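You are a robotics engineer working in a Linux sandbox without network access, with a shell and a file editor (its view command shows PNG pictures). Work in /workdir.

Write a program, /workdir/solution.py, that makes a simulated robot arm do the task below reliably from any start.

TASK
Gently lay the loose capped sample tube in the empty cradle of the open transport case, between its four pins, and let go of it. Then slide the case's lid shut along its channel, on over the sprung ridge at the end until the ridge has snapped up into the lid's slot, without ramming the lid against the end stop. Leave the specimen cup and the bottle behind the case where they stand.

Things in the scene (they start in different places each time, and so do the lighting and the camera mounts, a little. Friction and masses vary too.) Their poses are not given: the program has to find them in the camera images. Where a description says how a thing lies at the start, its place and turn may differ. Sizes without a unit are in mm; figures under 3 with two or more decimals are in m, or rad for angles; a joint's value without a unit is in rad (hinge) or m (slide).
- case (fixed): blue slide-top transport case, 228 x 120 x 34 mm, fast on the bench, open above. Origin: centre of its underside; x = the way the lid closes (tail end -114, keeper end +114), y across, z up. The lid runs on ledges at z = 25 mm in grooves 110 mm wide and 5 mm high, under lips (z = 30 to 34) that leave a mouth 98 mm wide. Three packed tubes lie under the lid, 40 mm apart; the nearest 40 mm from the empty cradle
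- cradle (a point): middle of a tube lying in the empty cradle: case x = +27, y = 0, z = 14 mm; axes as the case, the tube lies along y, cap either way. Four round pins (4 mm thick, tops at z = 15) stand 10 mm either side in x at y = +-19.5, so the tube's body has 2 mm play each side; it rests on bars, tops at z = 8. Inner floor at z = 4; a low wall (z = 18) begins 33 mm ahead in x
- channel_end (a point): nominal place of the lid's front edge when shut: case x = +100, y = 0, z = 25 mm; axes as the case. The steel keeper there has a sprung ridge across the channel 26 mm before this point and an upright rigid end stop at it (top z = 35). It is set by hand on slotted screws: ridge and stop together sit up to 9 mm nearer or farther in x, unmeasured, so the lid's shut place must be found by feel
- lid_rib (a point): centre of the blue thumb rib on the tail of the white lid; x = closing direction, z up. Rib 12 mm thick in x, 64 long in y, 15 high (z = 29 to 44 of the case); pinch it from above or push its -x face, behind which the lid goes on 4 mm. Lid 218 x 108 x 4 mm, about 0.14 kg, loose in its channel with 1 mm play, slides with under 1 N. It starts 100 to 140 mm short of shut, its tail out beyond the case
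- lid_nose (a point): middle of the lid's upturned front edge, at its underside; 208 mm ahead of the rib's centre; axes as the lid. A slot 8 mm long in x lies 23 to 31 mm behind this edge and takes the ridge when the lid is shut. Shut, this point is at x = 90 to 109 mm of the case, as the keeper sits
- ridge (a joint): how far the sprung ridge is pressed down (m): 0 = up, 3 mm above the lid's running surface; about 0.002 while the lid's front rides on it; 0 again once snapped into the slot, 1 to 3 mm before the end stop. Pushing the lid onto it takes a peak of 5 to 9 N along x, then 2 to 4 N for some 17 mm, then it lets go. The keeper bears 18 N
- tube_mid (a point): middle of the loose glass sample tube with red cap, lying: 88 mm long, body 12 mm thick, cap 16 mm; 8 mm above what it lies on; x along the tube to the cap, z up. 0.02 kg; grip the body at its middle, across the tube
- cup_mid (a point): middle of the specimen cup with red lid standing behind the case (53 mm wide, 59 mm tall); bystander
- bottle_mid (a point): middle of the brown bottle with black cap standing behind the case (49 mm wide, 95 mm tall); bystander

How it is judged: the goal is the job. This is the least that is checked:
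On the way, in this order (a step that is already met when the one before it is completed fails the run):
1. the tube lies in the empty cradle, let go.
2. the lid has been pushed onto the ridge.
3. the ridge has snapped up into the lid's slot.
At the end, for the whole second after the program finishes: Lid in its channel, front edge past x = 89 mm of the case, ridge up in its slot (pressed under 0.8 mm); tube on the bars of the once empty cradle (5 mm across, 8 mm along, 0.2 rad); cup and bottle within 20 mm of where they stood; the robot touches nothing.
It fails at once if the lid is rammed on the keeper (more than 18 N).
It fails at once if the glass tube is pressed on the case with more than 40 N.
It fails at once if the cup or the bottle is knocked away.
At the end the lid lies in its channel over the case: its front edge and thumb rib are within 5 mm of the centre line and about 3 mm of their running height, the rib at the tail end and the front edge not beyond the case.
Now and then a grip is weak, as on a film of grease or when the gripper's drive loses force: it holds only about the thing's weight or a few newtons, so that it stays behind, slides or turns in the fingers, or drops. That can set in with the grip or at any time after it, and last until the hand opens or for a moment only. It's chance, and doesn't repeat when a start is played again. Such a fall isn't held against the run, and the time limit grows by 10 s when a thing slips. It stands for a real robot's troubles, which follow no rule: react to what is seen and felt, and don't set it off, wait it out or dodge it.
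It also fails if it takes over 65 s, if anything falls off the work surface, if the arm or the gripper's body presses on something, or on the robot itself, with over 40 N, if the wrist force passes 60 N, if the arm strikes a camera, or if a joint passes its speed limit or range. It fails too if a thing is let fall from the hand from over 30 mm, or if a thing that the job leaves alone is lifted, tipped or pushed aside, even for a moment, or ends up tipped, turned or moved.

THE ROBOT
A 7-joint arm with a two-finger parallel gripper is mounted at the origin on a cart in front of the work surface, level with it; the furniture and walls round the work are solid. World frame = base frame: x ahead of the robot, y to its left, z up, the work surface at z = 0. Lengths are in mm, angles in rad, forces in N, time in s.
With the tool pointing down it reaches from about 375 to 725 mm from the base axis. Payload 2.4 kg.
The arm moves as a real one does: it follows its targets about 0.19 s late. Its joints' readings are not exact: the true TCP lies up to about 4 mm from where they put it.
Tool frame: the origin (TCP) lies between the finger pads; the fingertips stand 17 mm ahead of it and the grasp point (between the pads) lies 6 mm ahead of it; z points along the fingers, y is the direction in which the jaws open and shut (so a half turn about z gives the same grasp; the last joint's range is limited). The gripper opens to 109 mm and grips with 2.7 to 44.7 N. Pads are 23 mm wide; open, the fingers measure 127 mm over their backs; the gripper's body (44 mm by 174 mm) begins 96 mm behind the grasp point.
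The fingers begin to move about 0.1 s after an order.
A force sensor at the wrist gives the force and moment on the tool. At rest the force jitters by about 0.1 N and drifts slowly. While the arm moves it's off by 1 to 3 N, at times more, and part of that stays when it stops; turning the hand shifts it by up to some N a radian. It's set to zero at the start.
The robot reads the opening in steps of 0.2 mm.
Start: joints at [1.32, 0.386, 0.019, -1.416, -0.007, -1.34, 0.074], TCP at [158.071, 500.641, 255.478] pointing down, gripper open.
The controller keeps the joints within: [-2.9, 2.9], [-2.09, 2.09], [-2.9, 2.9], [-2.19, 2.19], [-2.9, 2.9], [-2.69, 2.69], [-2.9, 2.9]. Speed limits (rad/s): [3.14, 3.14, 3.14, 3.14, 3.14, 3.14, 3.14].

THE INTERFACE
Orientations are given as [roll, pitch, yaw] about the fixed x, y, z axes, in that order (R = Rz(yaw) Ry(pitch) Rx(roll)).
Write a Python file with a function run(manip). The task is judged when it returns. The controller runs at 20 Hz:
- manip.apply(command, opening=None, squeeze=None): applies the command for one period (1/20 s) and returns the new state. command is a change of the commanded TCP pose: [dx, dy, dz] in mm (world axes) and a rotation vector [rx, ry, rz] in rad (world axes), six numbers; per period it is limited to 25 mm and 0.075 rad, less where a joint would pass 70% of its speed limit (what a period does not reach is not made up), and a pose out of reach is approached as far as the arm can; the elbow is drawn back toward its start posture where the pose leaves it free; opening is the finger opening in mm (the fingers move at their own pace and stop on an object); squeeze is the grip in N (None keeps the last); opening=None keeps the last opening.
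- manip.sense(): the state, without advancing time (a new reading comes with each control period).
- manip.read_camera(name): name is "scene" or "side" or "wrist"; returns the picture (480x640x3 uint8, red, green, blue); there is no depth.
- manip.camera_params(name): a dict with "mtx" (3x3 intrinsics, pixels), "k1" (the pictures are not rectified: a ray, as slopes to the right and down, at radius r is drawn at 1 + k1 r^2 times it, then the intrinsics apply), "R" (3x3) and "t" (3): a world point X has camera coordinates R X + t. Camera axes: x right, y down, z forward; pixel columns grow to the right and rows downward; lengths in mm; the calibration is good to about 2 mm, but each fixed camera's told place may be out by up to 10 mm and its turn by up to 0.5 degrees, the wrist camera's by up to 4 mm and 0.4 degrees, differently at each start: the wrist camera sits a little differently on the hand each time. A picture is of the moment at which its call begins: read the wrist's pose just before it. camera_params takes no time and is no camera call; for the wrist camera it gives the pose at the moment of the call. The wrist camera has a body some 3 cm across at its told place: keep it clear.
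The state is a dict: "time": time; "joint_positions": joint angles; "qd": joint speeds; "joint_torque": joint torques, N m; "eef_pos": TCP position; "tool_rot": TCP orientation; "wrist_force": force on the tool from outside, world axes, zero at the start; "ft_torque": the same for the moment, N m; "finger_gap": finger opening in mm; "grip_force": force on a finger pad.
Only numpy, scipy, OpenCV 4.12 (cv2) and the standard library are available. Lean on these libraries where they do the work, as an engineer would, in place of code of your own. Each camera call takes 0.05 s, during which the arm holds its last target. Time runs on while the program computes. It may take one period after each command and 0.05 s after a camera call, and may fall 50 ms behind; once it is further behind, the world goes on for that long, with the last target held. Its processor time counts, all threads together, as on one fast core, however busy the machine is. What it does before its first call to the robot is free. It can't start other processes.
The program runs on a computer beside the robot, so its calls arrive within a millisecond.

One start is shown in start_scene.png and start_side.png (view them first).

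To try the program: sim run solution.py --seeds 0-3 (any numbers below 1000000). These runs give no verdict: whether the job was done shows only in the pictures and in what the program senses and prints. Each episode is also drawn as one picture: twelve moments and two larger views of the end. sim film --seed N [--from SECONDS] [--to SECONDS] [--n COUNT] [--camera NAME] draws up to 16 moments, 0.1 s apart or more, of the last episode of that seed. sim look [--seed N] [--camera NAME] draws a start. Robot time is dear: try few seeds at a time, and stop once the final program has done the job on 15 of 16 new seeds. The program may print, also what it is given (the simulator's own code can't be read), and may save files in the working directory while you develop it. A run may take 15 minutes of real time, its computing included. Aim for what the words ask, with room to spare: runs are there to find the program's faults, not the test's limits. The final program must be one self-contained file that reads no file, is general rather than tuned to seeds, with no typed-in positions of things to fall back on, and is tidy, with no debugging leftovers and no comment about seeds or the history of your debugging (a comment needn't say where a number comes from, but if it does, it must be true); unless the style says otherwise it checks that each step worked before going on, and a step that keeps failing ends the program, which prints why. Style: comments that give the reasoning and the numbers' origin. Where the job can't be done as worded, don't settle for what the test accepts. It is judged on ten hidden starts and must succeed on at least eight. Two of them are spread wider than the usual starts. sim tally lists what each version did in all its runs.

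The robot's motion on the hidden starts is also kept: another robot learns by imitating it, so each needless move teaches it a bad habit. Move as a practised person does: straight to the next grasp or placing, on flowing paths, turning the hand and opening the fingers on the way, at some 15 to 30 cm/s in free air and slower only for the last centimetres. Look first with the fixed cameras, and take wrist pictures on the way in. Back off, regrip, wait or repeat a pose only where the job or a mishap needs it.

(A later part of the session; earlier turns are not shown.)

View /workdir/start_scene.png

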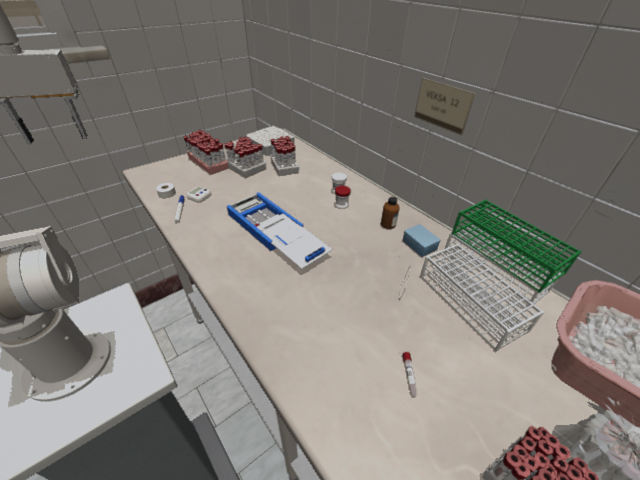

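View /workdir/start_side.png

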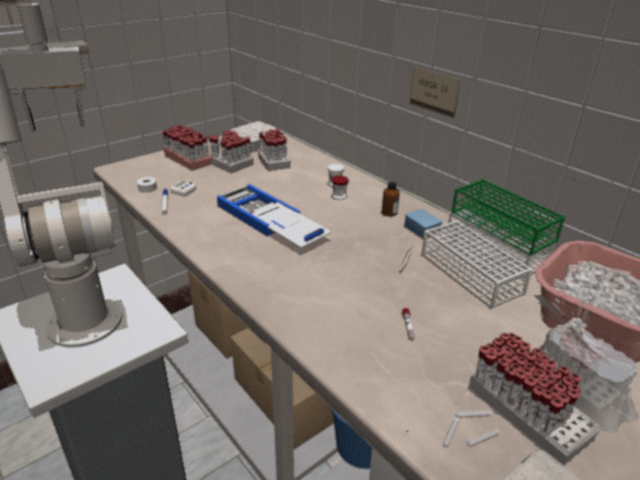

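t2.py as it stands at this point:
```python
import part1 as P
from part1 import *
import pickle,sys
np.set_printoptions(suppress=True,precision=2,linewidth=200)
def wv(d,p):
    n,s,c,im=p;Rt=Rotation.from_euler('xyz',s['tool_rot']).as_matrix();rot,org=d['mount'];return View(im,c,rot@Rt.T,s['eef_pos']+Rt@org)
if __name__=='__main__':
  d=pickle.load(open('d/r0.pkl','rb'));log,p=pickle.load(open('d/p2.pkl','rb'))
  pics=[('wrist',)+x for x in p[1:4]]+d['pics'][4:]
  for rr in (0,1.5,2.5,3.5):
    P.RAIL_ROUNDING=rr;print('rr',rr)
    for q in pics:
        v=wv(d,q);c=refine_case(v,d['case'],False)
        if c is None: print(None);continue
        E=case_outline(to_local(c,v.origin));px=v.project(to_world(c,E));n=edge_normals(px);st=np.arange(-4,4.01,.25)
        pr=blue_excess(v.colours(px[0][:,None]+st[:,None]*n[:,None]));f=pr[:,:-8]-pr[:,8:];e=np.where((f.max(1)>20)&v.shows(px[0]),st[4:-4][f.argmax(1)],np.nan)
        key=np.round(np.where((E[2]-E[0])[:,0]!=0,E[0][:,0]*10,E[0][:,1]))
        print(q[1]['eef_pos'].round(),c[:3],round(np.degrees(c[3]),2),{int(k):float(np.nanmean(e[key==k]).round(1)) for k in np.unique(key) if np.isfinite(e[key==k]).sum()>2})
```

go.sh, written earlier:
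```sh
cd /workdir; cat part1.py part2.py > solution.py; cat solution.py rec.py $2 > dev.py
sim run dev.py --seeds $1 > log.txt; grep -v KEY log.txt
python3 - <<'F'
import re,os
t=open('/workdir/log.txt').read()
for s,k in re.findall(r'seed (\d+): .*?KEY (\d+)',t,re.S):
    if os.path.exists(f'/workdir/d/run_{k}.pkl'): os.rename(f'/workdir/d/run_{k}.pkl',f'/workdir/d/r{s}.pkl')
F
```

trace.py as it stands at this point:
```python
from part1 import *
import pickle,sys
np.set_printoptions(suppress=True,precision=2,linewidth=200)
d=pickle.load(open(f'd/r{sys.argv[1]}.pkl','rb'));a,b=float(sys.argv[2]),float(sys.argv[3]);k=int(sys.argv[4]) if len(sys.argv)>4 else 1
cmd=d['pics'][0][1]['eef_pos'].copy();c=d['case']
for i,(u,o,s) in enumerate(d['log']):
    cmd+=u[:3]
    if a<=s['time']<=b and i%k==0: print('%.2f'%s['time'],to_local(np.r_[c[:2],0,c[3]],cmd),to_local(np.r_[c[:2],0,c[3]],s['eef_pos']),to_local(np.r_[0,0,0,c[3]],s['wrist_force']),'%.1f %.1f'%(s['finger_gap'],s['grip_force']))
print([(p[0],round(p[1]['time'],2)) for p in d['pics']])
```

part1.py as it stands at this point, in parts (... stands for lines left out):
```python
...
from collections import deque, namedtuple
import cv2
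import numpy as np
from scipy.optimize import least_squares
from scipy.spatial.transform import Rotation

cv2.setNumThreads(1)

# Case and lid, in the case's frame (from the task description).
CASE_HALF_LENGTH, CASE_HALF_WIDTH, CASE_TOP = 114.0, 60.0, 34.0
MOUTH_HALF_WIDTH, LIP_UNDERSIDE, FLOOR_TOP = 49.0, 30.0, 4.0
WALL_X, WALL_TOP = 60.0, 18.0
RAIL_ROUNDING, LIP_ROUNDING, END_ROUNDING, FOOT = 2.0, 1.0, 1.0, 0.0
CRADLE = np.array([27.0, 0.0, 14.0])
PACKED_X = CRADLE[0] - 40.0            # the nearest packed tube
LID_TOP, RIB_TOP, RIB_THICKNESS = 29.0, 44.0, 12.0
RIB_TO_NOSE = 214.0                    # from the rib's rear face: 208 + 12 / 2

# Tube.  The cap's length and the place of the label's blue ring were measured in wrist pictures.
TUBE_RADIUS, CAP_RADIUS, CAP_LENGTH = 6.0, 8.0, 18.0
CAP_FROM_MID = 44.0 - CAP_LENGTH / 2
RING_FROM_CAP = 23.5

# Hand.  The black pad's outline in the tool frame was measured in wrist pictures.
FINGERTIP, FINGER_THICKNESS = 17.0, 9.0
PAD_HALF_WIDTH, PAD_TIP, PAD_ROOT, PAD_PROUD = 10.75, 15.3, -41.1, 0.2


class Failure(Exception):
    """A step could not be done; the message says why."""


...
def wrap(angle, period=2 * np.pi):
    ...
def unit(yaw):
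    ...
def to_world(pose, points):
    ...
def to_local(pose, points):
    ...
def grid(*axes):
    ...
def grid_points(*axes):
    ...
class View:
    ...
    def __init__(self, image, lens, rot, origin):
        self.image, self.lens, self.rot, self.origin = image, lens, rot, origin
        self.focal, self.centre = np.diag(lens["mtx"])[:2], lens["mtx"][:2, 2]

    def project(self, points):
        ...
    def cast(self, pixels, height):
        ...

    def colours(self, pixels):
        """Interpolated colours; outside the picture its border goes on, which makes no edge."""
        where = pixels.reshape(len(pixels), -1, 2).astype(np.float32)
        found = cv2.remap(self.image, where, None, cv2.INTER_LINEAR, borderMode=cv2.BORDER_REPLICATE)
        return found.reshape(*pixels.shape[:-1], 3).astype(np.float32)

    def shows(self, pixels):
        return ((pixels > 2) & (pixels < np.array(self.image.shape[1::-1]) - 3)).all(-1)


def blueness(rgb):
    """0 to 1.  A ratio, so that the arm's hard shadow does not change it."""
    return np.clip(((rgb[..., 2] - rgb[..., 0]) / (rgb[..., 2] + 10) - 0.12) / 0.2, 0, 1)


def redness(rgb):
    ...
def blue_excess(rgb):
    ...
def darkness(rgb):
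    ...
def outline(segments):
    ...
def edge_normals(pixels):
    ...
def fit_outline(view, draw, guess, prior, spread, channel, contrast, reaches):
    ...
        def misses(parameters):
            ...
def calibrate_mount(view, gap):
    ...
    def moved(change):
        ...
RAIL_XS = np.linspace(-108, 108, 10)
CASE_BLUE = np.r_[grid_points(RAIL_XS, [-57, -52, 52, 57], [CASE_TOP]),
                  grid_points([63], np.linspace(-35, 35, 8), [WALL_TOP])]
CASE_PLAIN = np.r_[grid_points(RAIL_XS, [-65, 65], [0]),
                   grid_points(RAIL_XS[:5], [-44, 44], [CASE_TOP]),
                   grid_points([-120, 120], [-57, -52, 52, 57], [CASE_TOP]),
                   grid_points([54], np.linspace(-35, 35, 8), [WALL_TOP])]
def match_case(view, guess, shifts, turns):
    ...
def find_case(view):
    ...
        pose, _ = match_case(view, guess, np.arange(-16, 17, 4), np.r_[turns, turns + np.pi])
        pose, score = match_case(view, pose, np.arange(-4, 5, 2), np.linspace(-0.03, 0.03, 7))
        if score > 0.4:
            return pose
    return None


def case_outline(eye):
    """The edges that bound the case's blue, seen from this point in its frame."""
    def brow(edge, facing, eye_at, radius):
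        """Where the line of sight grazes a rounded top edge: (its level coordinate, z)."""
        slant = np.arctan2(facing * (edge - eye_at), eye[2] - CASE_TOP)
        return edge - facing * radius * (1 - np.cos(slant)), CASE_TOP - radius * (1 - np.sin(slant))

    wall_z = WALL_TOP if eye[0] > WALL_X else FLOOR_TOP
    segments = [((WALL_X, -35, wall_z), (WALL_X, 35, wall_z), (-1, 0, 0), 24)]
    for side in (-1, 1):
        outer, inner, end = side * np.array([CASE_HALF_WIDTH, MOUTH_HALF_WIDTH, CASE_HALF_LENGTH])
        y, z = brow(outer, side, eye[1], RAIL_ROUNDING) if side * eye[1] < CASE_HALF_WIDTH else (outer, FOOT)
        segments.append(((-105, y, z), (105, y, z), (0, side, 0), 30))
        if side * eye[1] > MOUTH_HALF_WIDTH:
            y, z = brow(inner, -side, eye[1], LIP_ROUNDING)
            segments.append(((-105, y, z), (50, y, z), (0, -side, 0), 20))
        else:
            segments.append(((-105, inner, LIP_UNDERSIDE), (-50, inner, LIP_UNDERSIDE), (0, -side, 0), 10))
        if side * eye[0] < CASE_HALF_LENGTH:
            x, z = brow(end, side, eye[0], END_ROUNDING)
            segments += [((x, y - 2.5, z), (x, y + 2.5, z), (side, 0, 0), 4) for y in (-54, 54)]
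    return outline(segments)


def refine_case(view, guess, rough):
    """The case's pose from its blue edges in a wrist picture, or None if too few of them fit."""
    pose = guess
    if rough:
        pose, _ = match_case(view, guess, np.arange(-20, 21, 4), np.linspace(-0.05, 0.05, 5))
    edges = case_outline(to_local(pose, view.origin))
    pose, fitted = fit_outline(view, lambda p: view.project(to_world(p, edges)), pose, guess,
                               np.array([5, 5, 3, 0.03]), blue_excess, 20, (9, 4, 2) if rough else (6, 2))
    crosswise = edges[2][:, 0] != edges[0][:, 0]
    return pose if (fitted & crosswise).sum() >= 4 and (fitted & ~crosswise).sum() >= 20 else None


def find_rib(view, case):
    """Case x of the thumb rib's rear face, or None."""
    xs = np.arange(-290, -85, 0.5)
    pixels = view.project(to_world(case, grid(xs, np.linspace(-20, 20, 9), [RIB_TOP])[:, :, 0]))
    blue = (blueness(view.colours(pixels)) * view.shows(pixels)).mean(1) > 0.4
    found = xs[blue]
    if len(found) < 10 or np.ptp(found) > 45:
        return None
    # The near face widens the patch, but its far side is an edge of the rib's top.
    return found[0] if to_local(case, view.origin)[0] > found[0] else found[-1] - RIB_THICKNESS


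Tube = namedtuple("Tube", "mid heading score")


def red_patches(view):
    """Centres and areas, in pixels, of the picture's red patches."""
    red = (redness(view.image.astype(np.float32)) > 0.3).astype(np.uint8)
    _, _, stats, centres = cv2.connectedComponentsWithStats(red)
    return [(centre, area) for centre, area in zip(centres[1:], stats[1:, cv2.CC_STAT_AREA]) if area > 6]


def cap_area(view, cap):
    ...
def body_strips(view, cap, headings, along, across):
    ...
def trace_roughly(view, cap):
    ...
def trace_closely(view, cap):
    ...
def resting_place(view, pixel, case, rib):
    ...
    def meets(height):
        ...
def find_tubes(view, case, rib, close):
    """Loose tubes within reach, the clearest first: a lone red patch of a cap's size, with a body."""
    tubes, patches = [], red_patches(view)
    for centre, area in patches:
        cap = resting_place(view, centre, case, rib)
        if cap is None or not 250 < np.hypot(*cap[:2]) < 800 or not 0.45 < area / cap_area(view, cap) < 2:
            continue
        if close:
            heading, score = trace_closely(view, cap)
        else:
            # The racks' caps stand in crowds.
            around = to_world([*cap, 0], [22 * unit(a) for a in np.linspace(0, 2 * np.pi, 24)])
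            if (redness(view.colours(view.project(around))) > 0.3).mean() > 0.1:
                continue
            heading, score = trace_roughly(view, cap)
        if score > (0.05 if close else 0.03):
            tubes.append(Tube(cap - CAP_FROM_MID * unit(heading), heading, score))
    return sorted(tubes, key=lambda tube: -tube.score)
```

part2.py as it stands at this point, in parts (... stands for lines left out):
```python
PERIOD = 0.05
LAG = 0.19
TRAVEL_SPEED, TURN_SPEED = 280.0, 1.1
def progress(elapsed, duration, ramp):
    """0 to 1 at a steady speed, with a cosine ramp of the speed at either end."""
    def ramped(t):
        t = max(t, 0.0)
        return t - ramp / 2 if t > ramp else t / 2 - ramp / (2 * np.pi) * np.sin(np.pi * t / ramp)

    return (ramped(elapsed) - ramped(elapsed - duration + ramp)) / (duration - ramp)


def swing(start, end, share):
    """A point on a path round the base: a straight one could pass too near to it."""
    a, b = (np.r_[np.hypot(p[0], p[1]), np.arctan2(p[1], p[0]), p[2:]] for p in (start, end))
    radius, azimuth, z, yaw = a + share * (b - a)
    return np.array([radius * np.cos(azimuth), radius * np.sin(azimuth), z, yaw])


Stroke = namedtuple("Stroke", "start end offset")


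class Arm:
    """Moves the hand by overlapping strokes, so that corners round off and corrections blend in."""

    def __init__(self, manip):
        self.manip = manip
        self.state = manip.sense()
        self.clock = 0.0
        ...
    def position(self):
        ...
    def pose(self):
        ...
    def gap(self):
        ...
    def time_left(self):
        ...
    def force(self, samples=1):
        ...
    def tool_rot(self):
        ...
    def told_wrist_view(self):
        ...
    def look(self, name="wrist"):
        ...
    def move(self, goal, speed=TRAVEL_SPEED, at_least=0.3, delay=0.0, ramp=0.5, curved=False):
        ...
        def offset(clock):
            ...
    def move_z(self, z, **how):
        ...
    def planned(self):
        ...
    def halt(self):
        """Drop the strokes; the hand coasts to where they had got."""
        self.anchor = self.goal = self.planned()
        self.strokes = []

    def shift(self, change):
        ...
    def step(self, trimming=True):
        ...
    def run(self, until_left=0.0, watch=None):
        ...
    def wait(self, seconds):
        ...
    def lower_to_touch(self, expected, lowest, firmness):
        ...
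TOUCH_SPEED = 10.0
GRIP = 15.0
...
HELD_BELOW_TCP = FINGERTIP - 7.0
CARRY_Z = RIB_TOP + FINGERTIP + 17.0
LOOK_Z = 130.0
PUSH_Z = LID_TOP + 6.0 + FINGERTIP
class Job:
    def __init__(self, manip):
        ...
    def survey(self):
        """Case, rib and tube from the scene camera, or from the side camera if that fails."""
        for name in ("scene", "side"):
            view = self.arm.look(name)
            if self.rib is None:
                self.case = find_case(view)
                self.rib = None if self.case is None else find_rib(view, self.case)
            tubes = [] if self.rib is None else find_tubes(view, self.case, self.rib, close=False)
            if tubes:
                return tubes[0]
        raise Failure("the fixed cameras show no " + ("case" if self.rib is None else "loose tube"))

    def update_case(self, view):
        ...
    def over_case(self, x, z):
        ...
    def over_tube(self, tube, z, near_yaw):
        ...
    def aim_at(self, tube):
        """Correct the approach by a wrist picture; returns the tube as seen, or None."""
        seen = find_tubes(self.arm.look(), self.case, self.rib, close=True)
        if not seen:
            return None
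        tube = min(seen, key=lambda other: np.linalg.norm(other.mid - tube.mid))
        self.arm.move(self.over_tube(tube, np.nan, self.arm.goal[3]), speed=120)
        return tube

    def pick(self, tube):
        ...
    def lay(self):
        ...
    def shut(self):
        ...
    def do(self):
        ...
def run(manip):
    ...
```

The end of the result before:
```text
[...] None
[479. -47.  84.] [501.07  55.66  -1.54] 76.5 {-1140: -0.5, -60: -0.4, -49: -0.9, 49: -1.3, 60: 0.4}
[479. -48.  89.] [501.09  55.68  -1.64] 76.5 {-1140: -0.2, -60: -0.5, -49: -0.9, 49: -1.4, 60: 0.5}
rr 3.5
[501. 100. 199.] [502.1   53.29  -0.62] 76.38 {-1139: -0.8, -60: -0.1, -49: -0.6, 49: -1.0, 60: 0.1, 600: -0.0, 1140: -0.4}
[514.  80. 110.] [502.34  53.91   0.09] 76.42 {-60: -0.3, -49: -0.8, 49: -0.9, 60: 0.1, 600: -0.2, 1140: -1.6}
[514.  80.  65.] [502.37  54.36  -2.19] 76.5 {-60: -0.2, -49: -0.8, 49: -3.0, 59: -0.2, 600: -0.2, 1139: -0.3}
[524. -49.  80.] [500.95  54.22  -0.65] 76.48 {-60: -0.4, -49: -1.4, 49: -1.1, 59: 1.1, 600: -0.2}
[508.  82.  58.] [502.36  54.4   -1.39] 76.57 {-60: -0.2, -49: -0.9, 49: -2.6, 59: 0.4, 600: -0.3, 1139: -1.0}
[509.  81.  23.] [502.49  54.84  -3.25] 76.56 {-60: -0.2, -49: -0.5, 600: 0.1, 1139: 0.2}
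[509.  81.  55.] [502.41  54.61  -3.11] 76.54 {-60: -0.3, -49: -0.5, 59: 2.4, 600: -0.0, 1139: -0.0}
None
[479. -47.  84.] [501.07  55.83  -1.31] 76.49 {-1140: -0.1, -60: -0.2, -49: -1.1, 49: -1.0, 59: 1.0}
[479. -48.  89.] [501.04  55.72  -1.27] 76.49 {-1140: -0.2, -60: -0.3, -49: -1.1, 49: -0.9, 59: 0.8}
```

```bash
cd /workdir; cat > show.py <<'E'
from t2 import *
d=pickle.load(open(f'd/r{sys.argv[1]}.pkl','rb'));idx=[int(a) for a in sys.argv[2:]] or range(len(d['pics']))
o=[]
for i in idx:
    q=d['pics'][i];im=q[3][...,::-1].copy();cv2.putText(im,'%d t=%.2f'%(i,q[1]['time']),(5,20),0,.7,(0,255,255),2);o.append(im)
n=3 if len(o)<10 else 4
while len(o)%n:o.append(o[0]*0)
m=np.vstack([np.hstack(o[i:i+n]) for i in range(0,len(o),n)])
cv2.imwrite('m.png',m if n==3 else cv2.resize(m,None,fx=.75,fy=.75,interpolation=3))
E
python3 show.py 0 2 3 4 5 6 7 8 9
```

View /workdir/m.png

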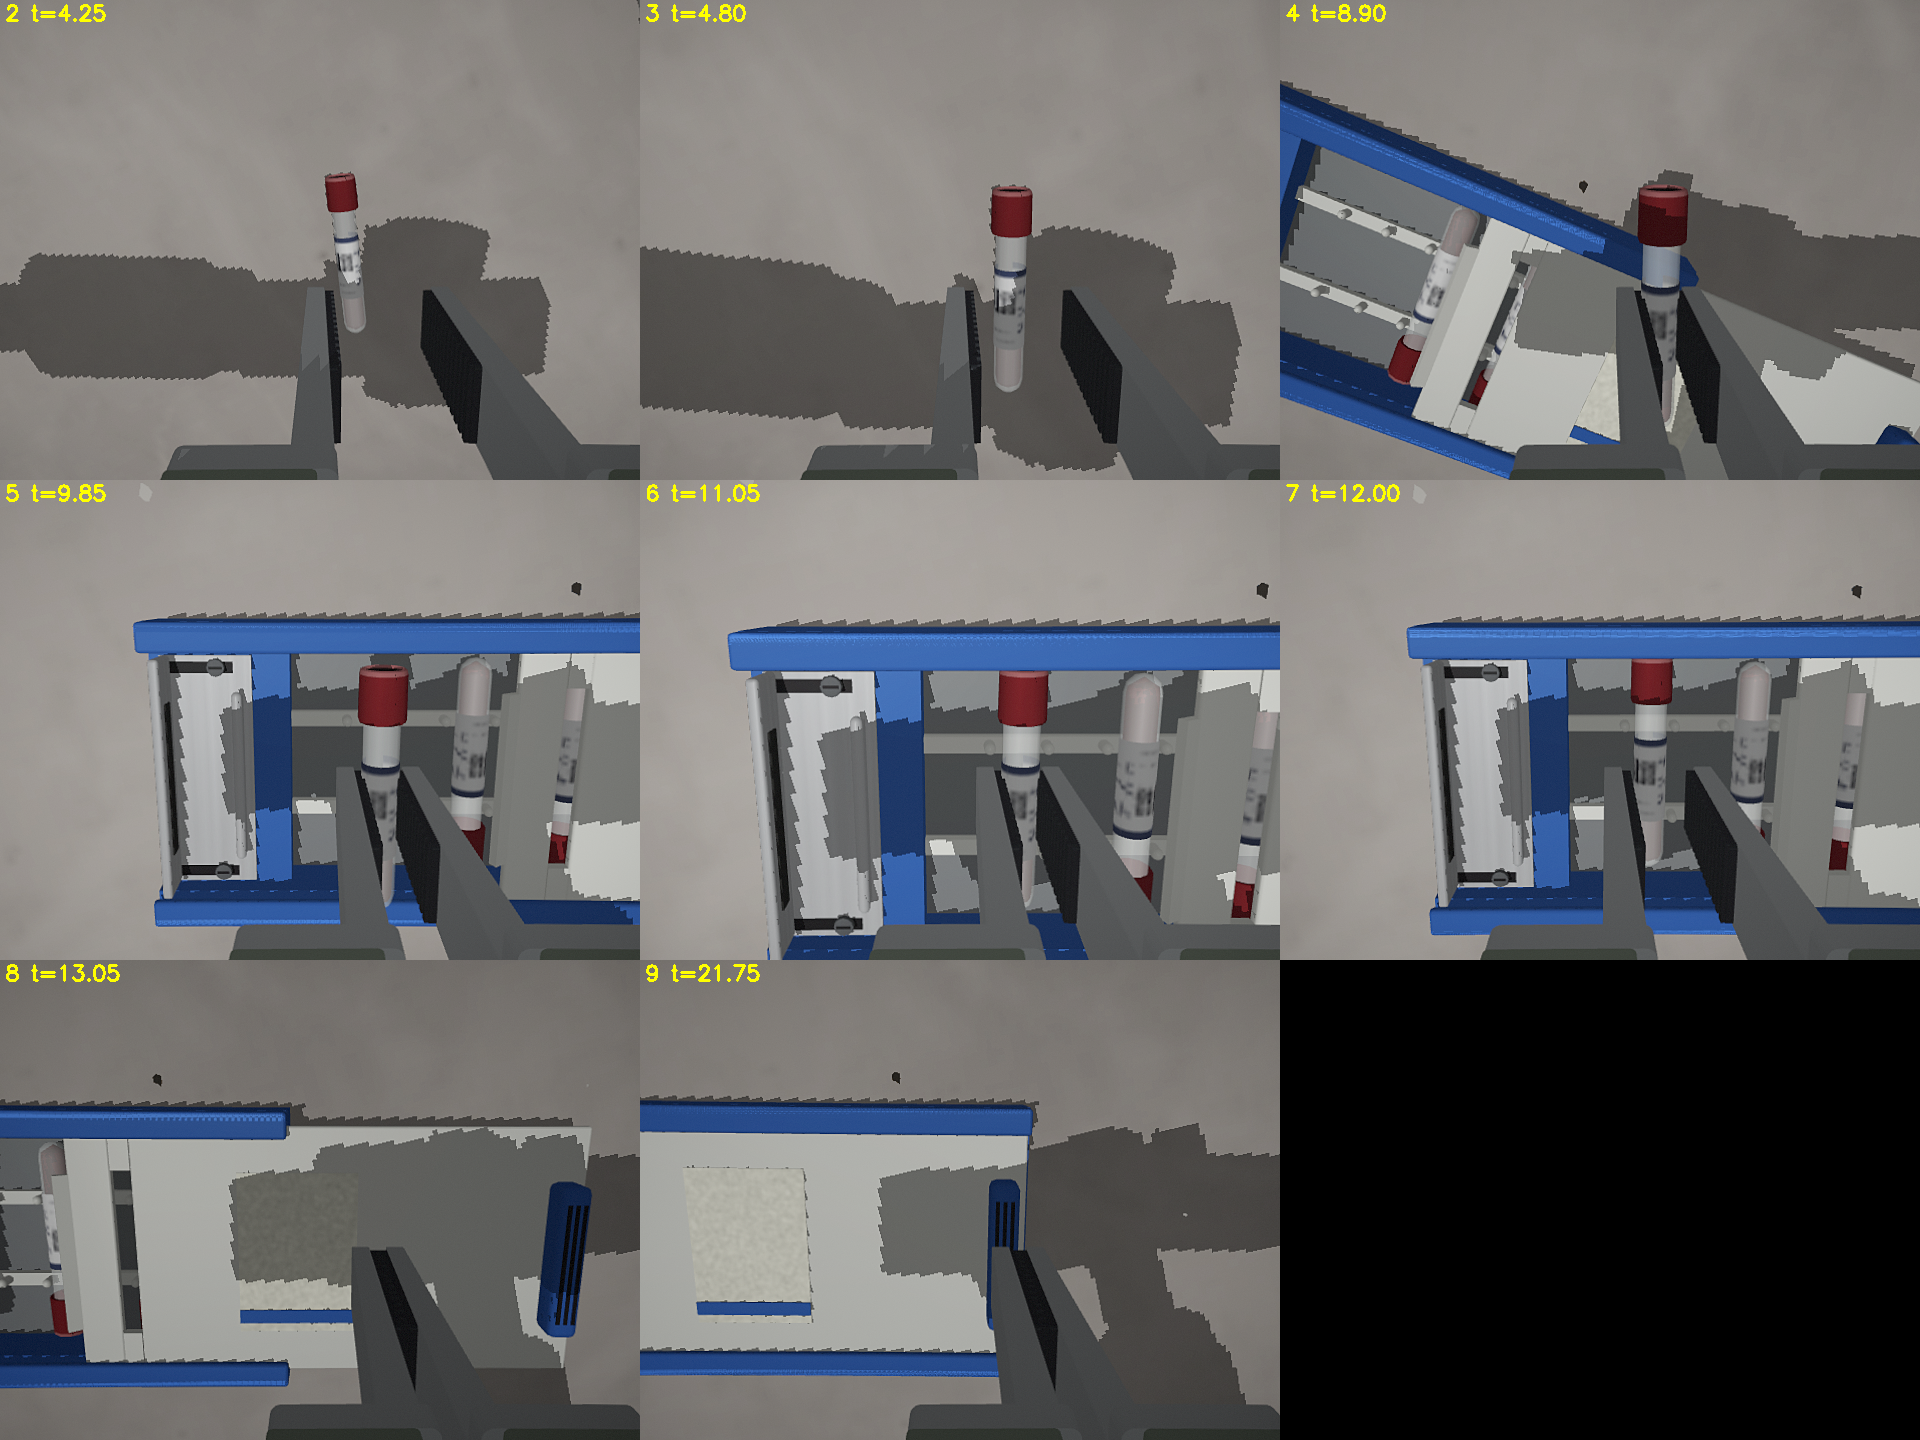

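```bash
cd /workdir; python3 - <<'E'
s=open('part1.py').read()
s=s.replace("RAIL_ROUNDING, LIP_ROUNDING, END_ROUNDING, FOOT = 2.0, 1.0, 1.0, 0.0\n","")
s=s.replace("MOUTH_HALF_WIDTH, LIP_UNDERSIDE, FLOOR_TOP = 49.0, 30.0, 4.0","MOUTH_HALF_WIDTH, FLOOR_TOP = 49.0, 4.0")
s=s.replace("208 + 12 / 2\n","208 + 12 / 2\nRAIL_ROUNDING = 2.5                    # radius of the rails' top edges, fitted to wrist pictures\n")
a=s.index("def case_outline");b=s.index("def refine_case")
s=s[:a]+'''def case_outline(eye):
    """The edges that bound the case's blue, seen from this point in its frame."""
    def brow(edge, facing, eye_at):
        """Where the line of sight grazes a rounded top edge: (its level coordinate, z)."""
        slant = np.arctan2(facing * (edge - eye_at), eye[2] - CASE_TOP)
        return (edge - facing * RAIL_ROUNDING * (1 - np.cos(slant)),
                CASE_TOP - RAIL_ROUNDING * (1 - np.sin(slant)))

    wall_z = WALL_TOP if eye[0] > WALL_X else FLOOR_TOP
    segments = [((WALL_X, -35, wall_z), (WALL_X, 35, wall_z), (-1, 0, 0), 24)]
    for side in (-1, 1):
        outer, inner, end = side * np.array([CASE_HALF_WIDTH, MOUTH_HALF_WIDTH, CASE_HALF_LENGTH])
        y, z = brow(outer, side, eye[1]) if side * eye[1] < CASE_HALF_WIDTH else (outer, 0)
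        segments.append(((-105, y, z), (105, y, z), (0, side, 0), 36))
        if side * eye[1] > MOUTH_HALF_WIDTH:
            y, z = brow(inner, -side, eye[1])
            segments.append(((-105, y, z), (50, y, z), (0, -side, 0), 16))
        if side * eye[0] < CASE_HALF_LENGTH:
            x, z = brow(end, side, eye[0])
            segments += [((x, y - 2, z), (x, y + 2, z), (side, 0, 0), 4) for y in (-54.5, 54.5)]
    return outline(segments)


'''+s[b:]
s=s.replace('''        self.focal, self.centre =''','''        self.clear = np.zeros(image.shape[:2], np.uint8)
        self.clear[3:-3, 3:-3] = 1
        self.focal, self.centre =''')
a=s.index("    def shows(");b=s.index("def blueness")
s=s[:a]+'''    def hide(self, corners):
        """Mark what lies behind this convex body as not shown."""
        cv2.fillConvexPoly(self.clear, cv2.convexHull(self.project(corners).astype(np.int32)), 0)

    def shows(self, pixels):
        u, v = np.moveaxis(np.clip(pixels, 0, np.array(self.clear.shape[::-1]) - 1).astype(int), -1, 0)
        return self.clear[v, u] > 0


'''+s[b:]
s=s.replace('''np.array([5, 5, 3, 0.03]), blue_excess, 20, (9, 4, 2) if rough else (6, 2))''','''np.array([5, 5, 2, 0.03] if rough else [2, 1, 0.3, 0.01]),
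                               blue_excess, 20, (9, 4, 2) if rough else (7, 2))''')
s=s.replace('''    blue = (blueness(view.colours(pixels)) * view.shows(pixels)).mean(1) > 0.4
    found = xs[blue]
''','''    found = xs[(blueness(view.colours(pixels)) * view.shows(pixels)).mean(1) > 0.4]
''')
s=s.replace("def red_patches(view):","def red_patches(view, level):").replace("> 0.3).astype(np.uint8)","> level).astype(np.uint8)")
s=s.replace('''    tubes, patches = [], red_patches(view)
    for centre, area in patches:''','''    tubes = []
    # From afar, blur mixes the cap's few pixels with the bench.
    for centre, area in red_patches(view, 0.3 if close else 0.22):''')
s=s.replace("FINGERTIP, FINGER_THICKNESS = 17.0, 9.0\n","FINGERTIP, FINGER_THICKNESS, FINGER_HALF_WIDTH = 17.0, 9.0, 11.5\n")
open('part1.py','w').write(s)
E
cat > part2.py <<'E'


# ---------------------------------------------------------------- the arm

PERIOD = 0.05
TRAVEL_SPEED, TURN_SPEED = 280.0, 1.1
# Commands are changes to the controller's target, which begins at the stated start pose.
START_TCP = np.array([158.071, 500.641, 255.478])
KEEP = np.nan


def progress(elapsed, duration, ramp):
    """0 to 1 at a steady speed, with a cosine ramp of the speed at either end."""
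    def ramped(t):
        t = max(t, 0.0)
        return t - ramp / 2 if t > ramp else t / 2 - ramp / (2 * np.pi) * np.sin(np.pi * t / ramp)

    return (ramped(elapsed) - ramped(elapsed - duration + ramp)) / (duration - ramp)


def swing(start, end, share):
    """A point on a path round the base: a long straight one could pass too near to it."""
    a, b = (np.r_[np.hypot(p[0], p[1]), np.arctan2(p[1], p[0]), p[2:]] for p in (start, end))
    radius, azimuth, z, yaw = a + share * (b - a)
    return np.array([radius * np.cos(azimuth), radius * np.sin(azimuth), z, yaw])


Stroke = namedtuple("Stroke", "end offset")


class Arm:
    """Moves the hand by overlapping strokes, so that corners round off and corrections blend in."""

    def __init__(self, manip):
        self.manip = manip
        self.state = manip.sense()
        self.clock, self.stepped_at = 0.0, np.inf
        self.opening = self.squeeze = None
        # The resting arm reads a millimetre or so beside its target, held there by friction.
        start = START_TCP if np.linalg.norm(self.position - START_TCP) < 3 else self.position
        self.sent = self.anchor = self.goal = np.r_[start, self.state["tool_rot"][2]]
        self.strokes = []
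        self.forces = deque([self.state["wrist_force"]], maxlen=8)

        lens, tool = manip.camera_params("wrist"), self.tool()
        told = View(manip.read_camera("wrist"), lens, lens["R"] @ tool.as_matrix(),
                    tool.inv().apply(-lens["R"].T @ lens["t"] - self.position))
        self.mount = calibrate_mount(told, self.gap)

    @property
    def position(self):
        return self.state["eef_pos"]

    @property
    def pose(self):
        return np.r_[self.position, self.state["tool_rot"][2]]

    @property
    def gap(self):
        return self.state["finger_gap"]

    @property
    def time_left(self):
        return max((stroke.end - self.clock for stroke in self.strokes), default=0.0)

    def tool(self):
        return Rotation.from_euler("xyz", self.state["tool_rot"])

    def force(self, samples=1):
        return np.mean(list(self.forces)[-samples:], axis=0)

    def look(self, name="wrist"):
        self.state, lens = self.manip.sense(), self.manip.camera_params(name)
        image = self.manip.read_camera(name)
        if name != "wrist":
            return View(image, lens, lens["R"], -lens["R"].T @ lens["t"])
        tool, (rot, origin) = self.tool(), self.mount
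        view = View(image, lens, rot @ tool.inv().as_matrix(), self.position + tool.apply(origin))
        # Each finger and its knuckle, as boxes a little larger than they look.
        for side in (-1, 1):
            for inner, outer, zs in ((0, 13, [-75, 18]), (-3, 36, [-90, -71])):
                ys = side * (self.gap / 2 + np.array([inner, outer]))
                view.hide(self.position + tool.apply(grid_points([-12, 13], ys, zs)))
        return view

    def move(self, goal, speed=TRAVEL_SPEED, at_least=0.3, delay=0.0, ramp=0.5, curved=False):
        """Add a stroke from the present goal to a new one, without waiting for it."""
        start, end = self.goal, np.where(np.isnan(goal), self.goal, goal)
        cruise = max(np.linalg.norm((end - start)[:3]) / speed, abs(end[3] - start[3]) / TURN_SPEED)
        duration = max(cruise + min(ramp, np.sqrt(cruise * ramp)), at_least)
        ramp, begin = min(ramp, duration / 2), self.clock + delay

        def offset(clock):
            share = progress(clock - begin, duration, ramp)
            return swing(start, end, share) - start if curved else share * (end - start)

        self.strokes.append(Stroke(begin + duration, offset))
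        self.goal = end

    def move_z(self, z, **how):
        self.move([KEEP, KEEP, z, KEEP], **how)

    def shift(self, change):
        """Move the target at once, for steering by feel."""
        self.anchor, self.goal = self.anchor + np.r_[change, 0], self.goal + np.r_[change, 0]

    def planned(self):
        return sum((stroke.offset(self.clock) for stroke in self.strokes), self.anchor)

    def halt(self):
        """Drop the strokes; the hand coasts to where they had got."""
        self.anchor = self.goal = self.planned()
        self.strokes = []

    def step(self):
        # A picture costs a period; the path makes up for one, but does not leap after a longer stall.
        self.clock += PERIOD + np.clip(self.manip.sense()["time"] - self.stepped_at, 0, PERIOD)
        change = self.planned() - self.sent
        self.anchor = sum((s.offset(s.end) for s in self.strokes if s.end <= self.clock), self.anchor)
        self.strokes = [s for s in self.strokes if s.end > self.clock]
        # Keep inside the controller's limits per period, which would swallow the excess.
        change /= max(1.0, np.linalg.norm(change[:3]) / 24, abs(change[3]) / 0.07)
        self.sent = self.sent + change
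        self.state = self.manip.apply(np.r_[change[:3], 0, 0, change[3]], self.opening, self.squeeze)
        self.stepped_at = self.state["time"]
        self.forces.append(self.state["wrist_force"])

    def run(self, until_left=0.0, check=None):
        """Follow the strokes until so many seconds of them are left."""
        while self.time_left > until_left + 1e-6:
            self.step()
            if check:
                check()

    def wait(self, seconds, until=None):
        for _ in range(round(seconds / PERIOD)):
            self.step()
            if until and until():
                break

    def lower_to_touch(self, slow_from, lowest, creep, check=None):
        """Go down, creeping from the given height on, until the hand is pushed up.

        Returns the height of the touch, or None if there was none above the lowest height.
        """
        speed = max(0.0, self.sent[2] - self.goal[2]) / PERIOD
        self.shift([0, 0, self.sent[2] - self.goal[2]]) if False else None
        speed, rest = 40.0, self.force(4)[2]
        while self.goal[2] > lowest - 2:
            speed = min(speed + 20, np.clip(7 * (self.goal[2] - slow_from), creep, 100))
            self.shift([0, 0, -speed * PERIOD])
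            self.step()
            # The reading is noisier while the arm is fast, and wanders; a touch is sudden.
            if self.force()[2] - rest > (1.3 if self.position[2] - self.goal[2] < 5 else 3.0):
                self.halt()
                self.shift([0, 0, self.position[2] - self.goal[2]])
                return self.position[2]
            rest += 0.15 * (self.force()[2] - rest)
            if check:
                check()
        return None


# ---------------------------------------------------------------- the job

GRIP = 15.0
# Fingertips this far above what the tube lies on do not scrape, and still reach well below its axis.
TIP_CLEARANCE = 1.2
# A lying tube's middle is between its cap's radius and its body's above the ground.
AXIS_HEIGHT = (CAP_RADIUS + TUBE_RADIUS) / 2
# TCP heights: the fingertips clear the 95 mm bottle; they clear the rib by 20 mm; and they are
# 6 mm above the lid, which leaves 9 mm of the rib to push on.
TRAVEL_Z = 130.0
CARRY_Z = RIB_TOP + 20.0 + FINGERTIP
PUSH_Z = LID_TOP + 6.0 + FINGERTIP
# The nose meets the ridge about 24 mm before the end stop, which is at x = 91 to 109.
RIDGE_TO_STOP, EARLIEST_RIDGE, LATEST_STOP, LEAST_SHUT = 24.0, 67.0, 109.0, 89.0
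TRIES = 5


class Mishap(Exception):
    """This try went wrong in a way that another one can mend."""


class Job:
    def __init__(self, manip):
        self.arm = Arm(manip)
        self.case = self.rib = None
        self.case_is_rough = True

    # Where things are.

    def survey(self):
        """Case, rib and tube from the scene camera, or from the side camera if that fails."""
        for name in ("scene", "side"):
            view = self.arm.look(name)
            if self.rib is None:
                self.case = find_case(view)
                self.rib = None if self.case is None else find_rib(view, self.case)
            tubes = [] if self.rib is None else find_tubes(view, self.case, self.rib, close=False)
            if tubes:
                return tubes[0]
        if self.rib is None:
            raise Failure("the fixed cameras do not show the case and its lid")
        return None

    def update_case(self, view):
        pose = refine_case(view, self.case, self.case_is_rough)
        if pose is not None:
            self.case, self.case_is_rough = pose, False
        print("  case", pose, to_local(self.case, self.arm.position))
        return pose is not None

    def nearest_tube(self, view, place):
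        tubes = find_tubes(view, self.case, self.rib, close=True)
        return min(tubes, key=lambda tube: np.linalg.norm((tube.mid - place)[:2]), default=None)

    def in_cradle(self, tube):
        """With the pins 2 mm either side, a tube any farther across or askew lies on top of them."""
        if tube is None:
            return False
        across, along, _ = to_local(self.case, tube.mid) - CRADLE
        askew = wrap(tube.heading - self.case[3] - np.pi / 2, np.pi)
        print("  cradle", across, along, askew, tube.score)
        return abs(across) < 4 and abs(along) < 7 and abs(askew) < 0.15

    def search(self):
        """Find a tube that has left the hand: below it, else from afar, else from higher up."""
        arm = self.arm
        arm.opening = 50.0
        arm.move_z(max(arm.goal[2], CARRY_Z), speed=150)
        arm.run()
        for z in (None, 220.0):
            if z:
                arm.move_z(z)
                arm.run()
            view = arm.look()
            if np.linalg.norm((arm.position - self.case)[:2] if False else arm.position[:2] - self.case[:2]) < 150:
                self.update_case(view)
            tube = self.nearest_tube(view, arm.position) or self.survey()
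            if tube:
                return tube
        raise Failure("the tube is nowhere to be seen")

    # Where the hand goes.

    def over_case(self, x, y=0.0, z=KEEP):
        """Jaws along the case, with the wrist camera on the side away from the base."""
        azimuth = np.arctan2(self.case[1], self.case[0])
        return np.r_[to_world(self.case, [x, y, 0])[:2], z + self.case[2],
                     azimuth + wrap(self.case[3] + np.pi / 2 - azimuth, np.pi)]

    def over_tube(self, tube, near_yaw, z=KEEP):
        """Jaws across the tube; the last joint allows 2.9 rad either way from the arm's plane."""
        azimuth = np.arctan2(tube.mid[1], tube.mid[0])
        near_yaw = np.clip(near_yaw, azimuth - 1.0, azimuth + 1.0) if np.isfinite(z) else near_yaw
        return np.r_[tube.mid[:2], z, near_yaw + wrap(tube.heading - near_yaw, np.pi)]

    def opening_for(self, tube):
        """Wide enough to forgive a few mm, but narrow in the case or near its walls."""
        x, y, _ = to_local(self.case, tube.mid)
        return 20.0 if self.rib - 35 < x < CASE_HALF_LENGTH + 30 and abs(y) < CASE_HALF_WIDTH + 30 else 30.0

    def aim_at(self, tube):
        """Correct the approach by a wrist picture; returns the tube as seen, or None."""
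        seen = self.nearest_tube(self.arm.look(), tube.mid)
        if seen:
            self.arm.move(self.over_tube(seen, self.arm.goal[3]), speed=150)
            self.arm.opening = self.opening_for(seen)
        print("  aim", seen)
        return seen

    # The steps.

    def approach(self, tube):
        """Bring the open hand to just above the tube; returns the tube as the wrist camera saw it."""
        arm = self.arm
        arm.opening, arm.squeeze = 30.0, GRIP
        far = np.linalg.norm(tube.mid[:2] - arm.goal[:2]) > 200
        height = TRAVEL_Z if far else max(CARRY_Z, tube.mid[2] + 60)
        arm.move(self.over_tube(tube, self.over_case(0)[3], height), curved=far)
        arm.run(until_left=0.3)
        hover = tube.mid[2] + 40
        arm.move_z(hover, speed=150, at_least=0.8)
        arm.run(until_left=0.65)
        before = self.aim_at(tube) or tube
        # A tube that has fallen may still roll: go on only when two pictures agree.
        for _ in range(12):
            arm.run(until_left=0.05)
            tube = self.aim_at(before)
            if tube is None:
                raise Mishap("the wrist camera does not show the tube")
            if np.linalg.norm(tube.mid - before.mid) < 4:
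                return tube
            before = tube
        raise Mishap("the tube does not lie still")

    def grasp(self, tube):
        """Returns how far below the TCP the tube's axis is held, and its middle's offset along it."""
        arm = self.arm
        # The arm's height is only known to 4 mm, too little for a 12 mm tube: feel for the ground.
        ground = tube.mid[2] - CAP_RADIUS + FINGERTIP
        touch = arm.lower_to_touch(ground + 3, ground - 5, creep=12, check=None)
        print("  touch", touch, ground, arm.pose, to_local(arm.pose, tube.mid))
        if touch is not None:
            if touch > ground + 6:
                raise Mishap("the fingers met something above the tube")
            arm.shift([0, 0, TIP_CLEARANCE])
            arm.wait(0.15)
        arm.opening = 0.0
        arm.wait(0.8, until=lambda: arm.state["grip_force"] > 0.6 * GRIP and arm.gap < 18 or arm.gap < 8)
        print("  gap", arm.gap, arm.state["grip_force"], to_local(arm.pose, tube.mid))
        if not 9 < arm.gap < 14:
            raise Mishap(f"the jaws closed to {arm.gap:.0f} mm, not on the tube's body")
        return to_local(arm.pose, tube.mid)[0]

    def check_hold(self):
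        if self.arm.gap < 9:
            raise Mishap("the tube slipped out of the hand")

    def lay(self, offset):
        """Carry the tube over, lower it onto the bars and let go."""
        arm = self.arm

        def over_cradle():
            pose = self.over_case(CRADLE[0])
            pose[:2] -= np.clip(offset, -4, 4) * unit(pose[3])[:2]
            return pose

        # Near the case the tube must be above the rib before it moves sideways.
        near = self.opening_for(Tube(arm.position, 0, 0)) < 30 or to_local(self.case, arm.position)[0] > self.rib - 90
        arm.move_z(CARRY_Z, speed=170)
        arm.move(over_cradle(), delay=0.45 if near else 0.25)
        arm.run(0.3, self.check_hold)
        self.update_case(arm.look())
        arm.move(over_cradle(), at_least=0.35)
        arm.run(0.1, self.check_hold)
        seat = CRADLE[2] + FINGERTIP + TIP_CLEARANCE - AXIS_HEIGHT
        arm.move_z(self.case[2] + seat + 32, speed=100, at_least=0.45)
        arm.run(0.15, self.check_hold)
        if not self.update_case(arm.look()) and self.case_is_rough:
            raise Failure("the wrist camera does not show the case")
        arm.move(over_cradle(), at_least=0.2)
        seat += self.case[2]
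        touch = arm.lower_to_touch(seat + 2, seat - 4, creep=7, check=self.check_hold)
        print("  seat", touch, seat, to_local(self.case, arm.position), offset, arm.state["time"])
        arm.opening = 20.0
        arm.wait(0.6, until=lambda: arm.gap > 15)

    def leave_cradle(self):
        """Rise and set off for the rib, checking on the way that the tube lies as it should."""
        arm = self.arm
        arm.move_z(CARRY_Z, speed=170)
        arm.run(until_left=0.1)
        cradle = to_world(self.case, CRADLE)
        if not self.in_cradle(self.nearest_tube(arm.look(), cradle)):
            raise Mishap("the tube is not seen in the cradle")

    def stow_tube(self):
        tube = self.survey()
        if tube is None:
            raise Failure("the fixed cameras do not show the loose tube")
        for _ in range(TRIES):
            try:
                self.lay(self.grasp(self.approach(tube)))
                self.leave_cradle()
                return
            except Mishap as mishap:
                print(f"{self.arm.state['time']:.1f} s: {mishap}")
                self.arm.halt()
                tube = self.search()
                if not self.case_is_rough and self.in_cradle(tube):
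                    return
        raise Failure(f"the tube is not in the cradle after {TRIES} tries")

    def nose(self, point):
        """Case x of the lid's nose when the shut fingers, at this TCP, are against the rib."""
        return to_local(self.case, point[:3])[0] + FINGER_THICKNESS + RIB_TO_NOSE

    def get_behind_rib(self):
        arm = self.arm
        arm.opening = 0.0
        arm.move(self.over_case(self.rib - FINGER_THICKNESS - 12))
        arm.run(until_left=0.45)
        rib = find_rib(arm.look(), self.case)
        print("  rib", rib, self.rib)
        self.rib = self.rib if rib is None else rib
        arm.move(self.over_case(self.rib - FINGER_THICKNESS - 12))
        arm.run(until_left=0.15)
        arm.move_z(self.case[2] + PUSH_Z, speed=120)
        arm.run(until_left=0.1)

    def push_lid(self):
        """Push briskly while the lid is free, steadily over the ridge, and creep to the end stop.

        The ridge snaps up 1 to 3 mm before the stop, so the stop, felt the right distance after
        the ridge, proves the snap.  Pushing on it with 5 to 7 N is far from the 18 N it bears.
        """
        arm, ahead = self.arm, unit(self.case[3])
        speed, rest, ridge, riding = 0.0, [], None, []
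        while True:
            target = self.nose(arm.goal)
            if ridge is None:
                wanted = np.clip(5 * (EARLIEST_RIDGE - 2 - target), 28, 150)
            else:
                wanted = np.clip(5 * (ridge + RIDGE_TO_STOP - 4 - target), 9, 28)
            speed = min(speed + 30, wanted)
            arm.shift(ahead * speed * PERIOD)
            arm.step()
            nose, reading = self.nose(arm.position), -arm.force() @ ahead
            # The sensor's zero, with the lid's slight friction, is taken while the lid runs free.
            if nose < EARLIEST_RIDGE - 5 or not rest:
                rest.append(reading)
            push = reading - np.median(rest[-8:])
            if ridge is None and push > 3 and nose > EARLIEST_RIDGE - 5:
                ridge = nose
            past = -1 if ridge is None else nose - ridge
            if 6 < past < RIDGE_TO_STOP - 7:
                riding.append(push)
            if past > RIDGE_TO_STOP - 6 and push > np.clip(np.median(riding or [4]) + 2, 5, 7):
                print("  shut", ridge, nose, push, np.median(riding), arm.state["time"])
                return
            if push > 13 or reading - rest[0] > 15:
                raise Mishap(f"the lid jams with its nose at x = {nose:.0f} mm")
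            if nose > LATEST_STOP + 8 or target > LATEST_STOP + 25:
                raise Mishap("the ridge and the end stop were not felt")

    def leave_rib(self):
        """Back off before rising: the arm is still wound up against the rib."""
        arm = self.arm
        arm.move(self.over_case(to_local(self.case, arm.position)[0] - 22), ramp=0.15, speed=100)
        arm.move_z(CARRY_Z + 10, speed=150, delay=0.2)
        arm.run()
        arm.wait(0.15)
        rib = find_rib(arm.look(), self.case)
        print("  end rib nose", rib and rib + RIB_TO_NOSE)
        self.rib = self.rib if rib is None else rib
        return rib

    def shut_lid(self):
        for _ in range(3):
            self.get_behind_rib()
            try:
                self.push_lid()
                felt = True
            except Mishap as mishap:
                print(f"{self.arm.state['time']:.1f} s: {mishap}")
                felt = False
            rib = self.leave_rib()
            if felt and (rib is None or rib + RIB_TO_NOSE > LEAST_SHUT - 3):
                return
        raise Failure("the lid does not shut")


def run(manip):
    try:
        job = Job(manip)
        job.stow_tube()
        job.shut_lid()
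        print("Done: the tube is in the cradle and the lid is shut.")
    except Failure as failure:
        print("Gave up:", failure)
E
OMP_NUM_THREADS=1 python3 t1.py | grep -c '\[\]';OMP_NUM_THREADS=1 python3 t1.py | grep side | cut -c1-150;  bash go.sh 1-4
```

```text
6
0 side [484.22  29.92   0.     1.4 ] -218.0 [(array([ 536.41, -390.61,    8.  ]), 64, 0.169)] 0.025 0.010
1 side [473.71 209.29   0.     1.86] -220.0 [(array([ 609.84, -247.7 ,    8.  ]), 24, 0.102)] 0.016 0.009
2 side [530.24  16.13   0.     1.34] -231.0 [(array([ 508.09, -245.62,    8.  ]), 320, 0.227)] 0.025 0.010
3 side [447.23  67.55   0.     1.67] -218.5 [(array([ 537.54, -335.27,    8.  ]), 264, 0.13)] 0.024 0.009
4 side [539.93  56.68   0.     1.42] -218.5 [(array([ 552.13, -282.01,    8.  ]), 304, 0.082)] 0.017 0.010
5 side [508.78 216.37   0.     1.52] -238.5 [(array([ 524.32, -235.02,    8.  ]), 316, 0.133)] 0.025 0.008
6 side [639.04 181.7    0.     1.5 ] -237.5 [(array([ 477.51, -286.75,    8.  ]), 48, 0.165)] 0.023 0.008
7 side [618.55 198.16   0.     1.44] -235.5 [] 0.024 0.009
8 side [627.56 193.24   0.     1.76] -237.5 [(array([ 571.84, -335.54,    8.  ]), 164, 0.138)] 0.014 0.009
9 side [445.01 184.93   0.     1.72] -246.5 [(array([ 519.43, -271.92,    8.  ]), 96, 0.139)] 0.017 0.010
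10 side [581.7   56.32   0.     1.4 ] -242.5 [(array([ 437.2 , -352.61,    8.  ]), 344, 0.121)] 0.015 0.009
11 side [503.66 199.97   0.     1.32] -212.0 [(array([ 392.96, -406.63,    8.  ]), 340, 0.052)] 0.016 0.010
12 side [601.84 222.15   0.     1.43] -230.5 [(array([ 415.09, -378.29,    8.  ]), 112, 0.23)] 0.026 0.011
13 side [547.05  55.05   0.     1.45] -227.0 [(array([ 575.43, -308.75,    8.  ]), 80, 0.135)] 0.029 0.011
14 side [624.34 127.64   0.     1.76] -240.0 [(array([ 461.31, -451.2 ,    8.  ]), 264, 0.145)] 0.016 0.009
15 side [547.91  83.56   0.     1.37] -219.5 [(array([ 533.69, -344.08,    8.  ]), 136, 0.14)] 0.028 0.011
16 side [570.28 120.1    0.     1.55] -235.0 [(array([ 450.25, -452.11,    8.  ]), 48, 0.244)] 0.016 0.009
17 side [557.67 106.05   0.     1.5 ] -228.0 [(array([ 488.47, -360.89,    8.  ]), 20, 0.142)] 0.026 0.012
18 side [457.97  71.46   0.     1.33] -230.5 [(array([ 481.72, -471.81,    8.  ]), 240, 0.117)] 0.033 0.013
19 side [443.58  43.02   0.     1.38] -227.5 [] 0.033 0.008
seed 1: ran (18.5 s)
  peaks (forces smoothed over 0.04 s; joint_speed as a share of its limit): {'wrist_N': 9.94, 'joint_speed': 0.22}
  printed:
      aim Tube(mid=array([ 603.6 , -238.81,    8.  ]), heading=np.float64(0.40578905108868163), score=np.float32(0.18826878))
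      aim Tube(mid=array([ 604.13, -238.44,    8.  ]), heading=np.float64(0.40578905108868163), score=np.float32(0.17637773))
      touch 15.386381184992596 17.0 [ 604.17 -238.41   15.39    0.41] [-0.05 -0.01 -7.39]
      gap 11.448 17.460948914231267 [-1.56 -1.9  -7.3 ]
      case [475.03 242.37  -1.65   1.8 ] [-42.53  -4.    85.19]
      case [475.87 242.55  -1.76   1.8 ] [27.88 -1.46 69.2 ]
      seat 22.97546780289482 23.438900547537894 [27.   -1.59 24.74] -1.5569641198675348 10.4
      cradle -0.830148259977662 -0.7498180980156901 0.004859085628657223 0.27033812
      rib -230.0 -224.0
      shut 74.50533401098932 97.24923010870612 5.091414086991666 2.797485794811072 16.1
      end rib nose 96.5
    Done: the tube is in the cradle and the lid is shut.
    END t=17.15
seed 2: ran (22.65 s)
  peaks (forces smoothed over 0.04 s; joint_speed as a share of its limit): {'wrist_N': 11.67, 'joint_speed': 0.22}
  printed:
      aim Tube(mid=array([ 492.31, -259.3 ,    8.  ]), heading=np.float64(5.6286868376817125), score=np.float32(0.41246217))
      aim Tube(mid=array([ 492.92, -258.78,    8.  ]), heading=np.float64(5.6286868376817125), score=np.float32(0.3902719))
      touch 15.734446626321077 17.0 [ 492.93 -258.81   15.73   -0.65] [-0.02  0.02 -7.73]
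      gap 11.448 16.63506063821842 [-0.51  3.19 -7.59]
      case [520.55  20.71  -1.78   1.37] [-36.14  -0.64  83.3 ]
      case None [27.36 -2.08 69.02]
      seat 29.49698115109205 23.41868951268575 [26.94 -0.35 31.28] -0.5109500385023094 9.0
      cradle -4.477144821515402 -0.47971237667436384 0.05185548111479932 0.3430459
    9.8 s: the tube is not seen in the cradle
      case None [27.03 -0.41 81.62]
      cradle -4.568753095611598 -0.5828064928410202 0.05185548111479932 0.35703915
      aim Tube(mid=array([525.46,  42.59,  12.22]), heading=np.float64(6.139195643890054), score=np.float32(0.33298665))
      aim Tube(mid=array([525.45,  42.92,  12.22]), heading=np.float64(6.139195643890054), score=np.float32(0.34491587))
      touch 19.661935668236993 21.218689512685756 [525.54  42.9   19.66  -0.15] [-0.09  0.01 -7.44]
      gap 11.448 17.247352459235117 [ 0.25  1.35 -7.4 ]
      case None [22.27  0.43 43.74]
      case None [28.74 -1.24 70.12]
      seat 26.257890815025505 23.41868951268575 [26.71  0.14 28.04] 0.24782314298883887 14.45
      cradle -3.6406395025143397 -0.5120449243594969 -0.07904421278477436 0.35552678
      rib -240.0 -231.5
      shut 74.46081321488856 97.74315069587371 5.295235773048002 2.7969498367806116 20.25
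      end rib nose 97.0
    Done: the tube is in the cradle and the lid is shut.
    END t=21.30
seed 3: ran (18.3 s)
  peaks (forces smoothed over 0.04 s; joint_speed as a share of its limit): {'wrist_N': 12.27, 'joint_speed': 0.4}
  printed:
      aim Tube(mid=array([ 537.56, -336.96,    8.  ]), heading=np.float64(4.463679561975498), score=np.float32(0.41402))
      aim Tube(mid=array([ 537.49, -336.9 ,    8.  ]), heading=np.float64(4.4244096538056255), score=np.float32(0.32945663))
      touch 15.507148185391273 17.0 [ 538.32 -335.61   15.51    1.29] [-1.47  0.43 -7.51]
      gap 11.448 17.57114427993656 [-0.51 -2.14 -7.32]
      case [447.88  91.14  -1.17   1.62] [-37.02  -7.45  83.35]
      case [448.71  90.95  -1.28   1.62] [28.35 -0.64 68.72]
      seat 24.573216930171064 23.920918208535003 [26.96 -0.59 25.85] -0.5146394438240082 10.2
      cradle -1.595447778898329 1.7162949527645066 0.07048456575144191 0.34704882
      rib -226.0 -218.0
      shut 70.43330009274544 93.56343087710061 6.0132090790202195 3.335593238292865 15.9
      end rib nose 93.0
    Done: the tube is in the cradle and the lid is shut.
    END t=16.95
seed 4: ran (18.15 s)
  peaks (forces smoothed over 0.04 s; joint_speed as a share of its limit): {'wrist_N': 10.52, 'joint_speed': 0.2}
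  printed:
      aim Tube(mid=array([ 561.24, -273.96,    8.  ]), heading=np.float64(5.118178031473371), score=np.float32(0.25373632))
      aim Tube(mid=array([ 561.74, -273.46,    8.  ]), heading=np.float64(5.118178031473371), score=np.float32(0.26017815))
      touch 15.613294880192477 17.0 [ 561.74 -273.48   15.61   -1.16] [-0.02  0.01 -7.61]
      gap 11.448 18.170155795669416 [-1.77  4.4  -7.4 ]
      case [552.76  80.72  -1.19   1.35] [-38.19  -8.68  83.07]
      case [553.25  76.    -1.59   1.37] [31.83 -2.86 68.98]
      seat 22.928731048390475 23.605995249320824 [26.88 -1.52 24.52] -1.7676928363847508 9.85
      cradle -1.0629714612419505 -0.7961522015552154 0.001323260578042884 0.25077626
      rib -223.5 -222.0
      shut 79.48484381250242 102.54658123236361 5.624859480533687 3.581834143170455 15.75
      end rib nose 101.5
    Done: the tube is in the cradle and the lid is shut.
    END t=16.80
seed 1 drawn, picture: /workdir/pics/film_28_1.png
seed 2 drawn, picture: /workdir/pics/film_28_2.png
seed 3 drawn, picture: /workdir/pics/film_28_3.png
seed 4 drawn, picture: /workdir/pics/film_28_4.png
4 run
```

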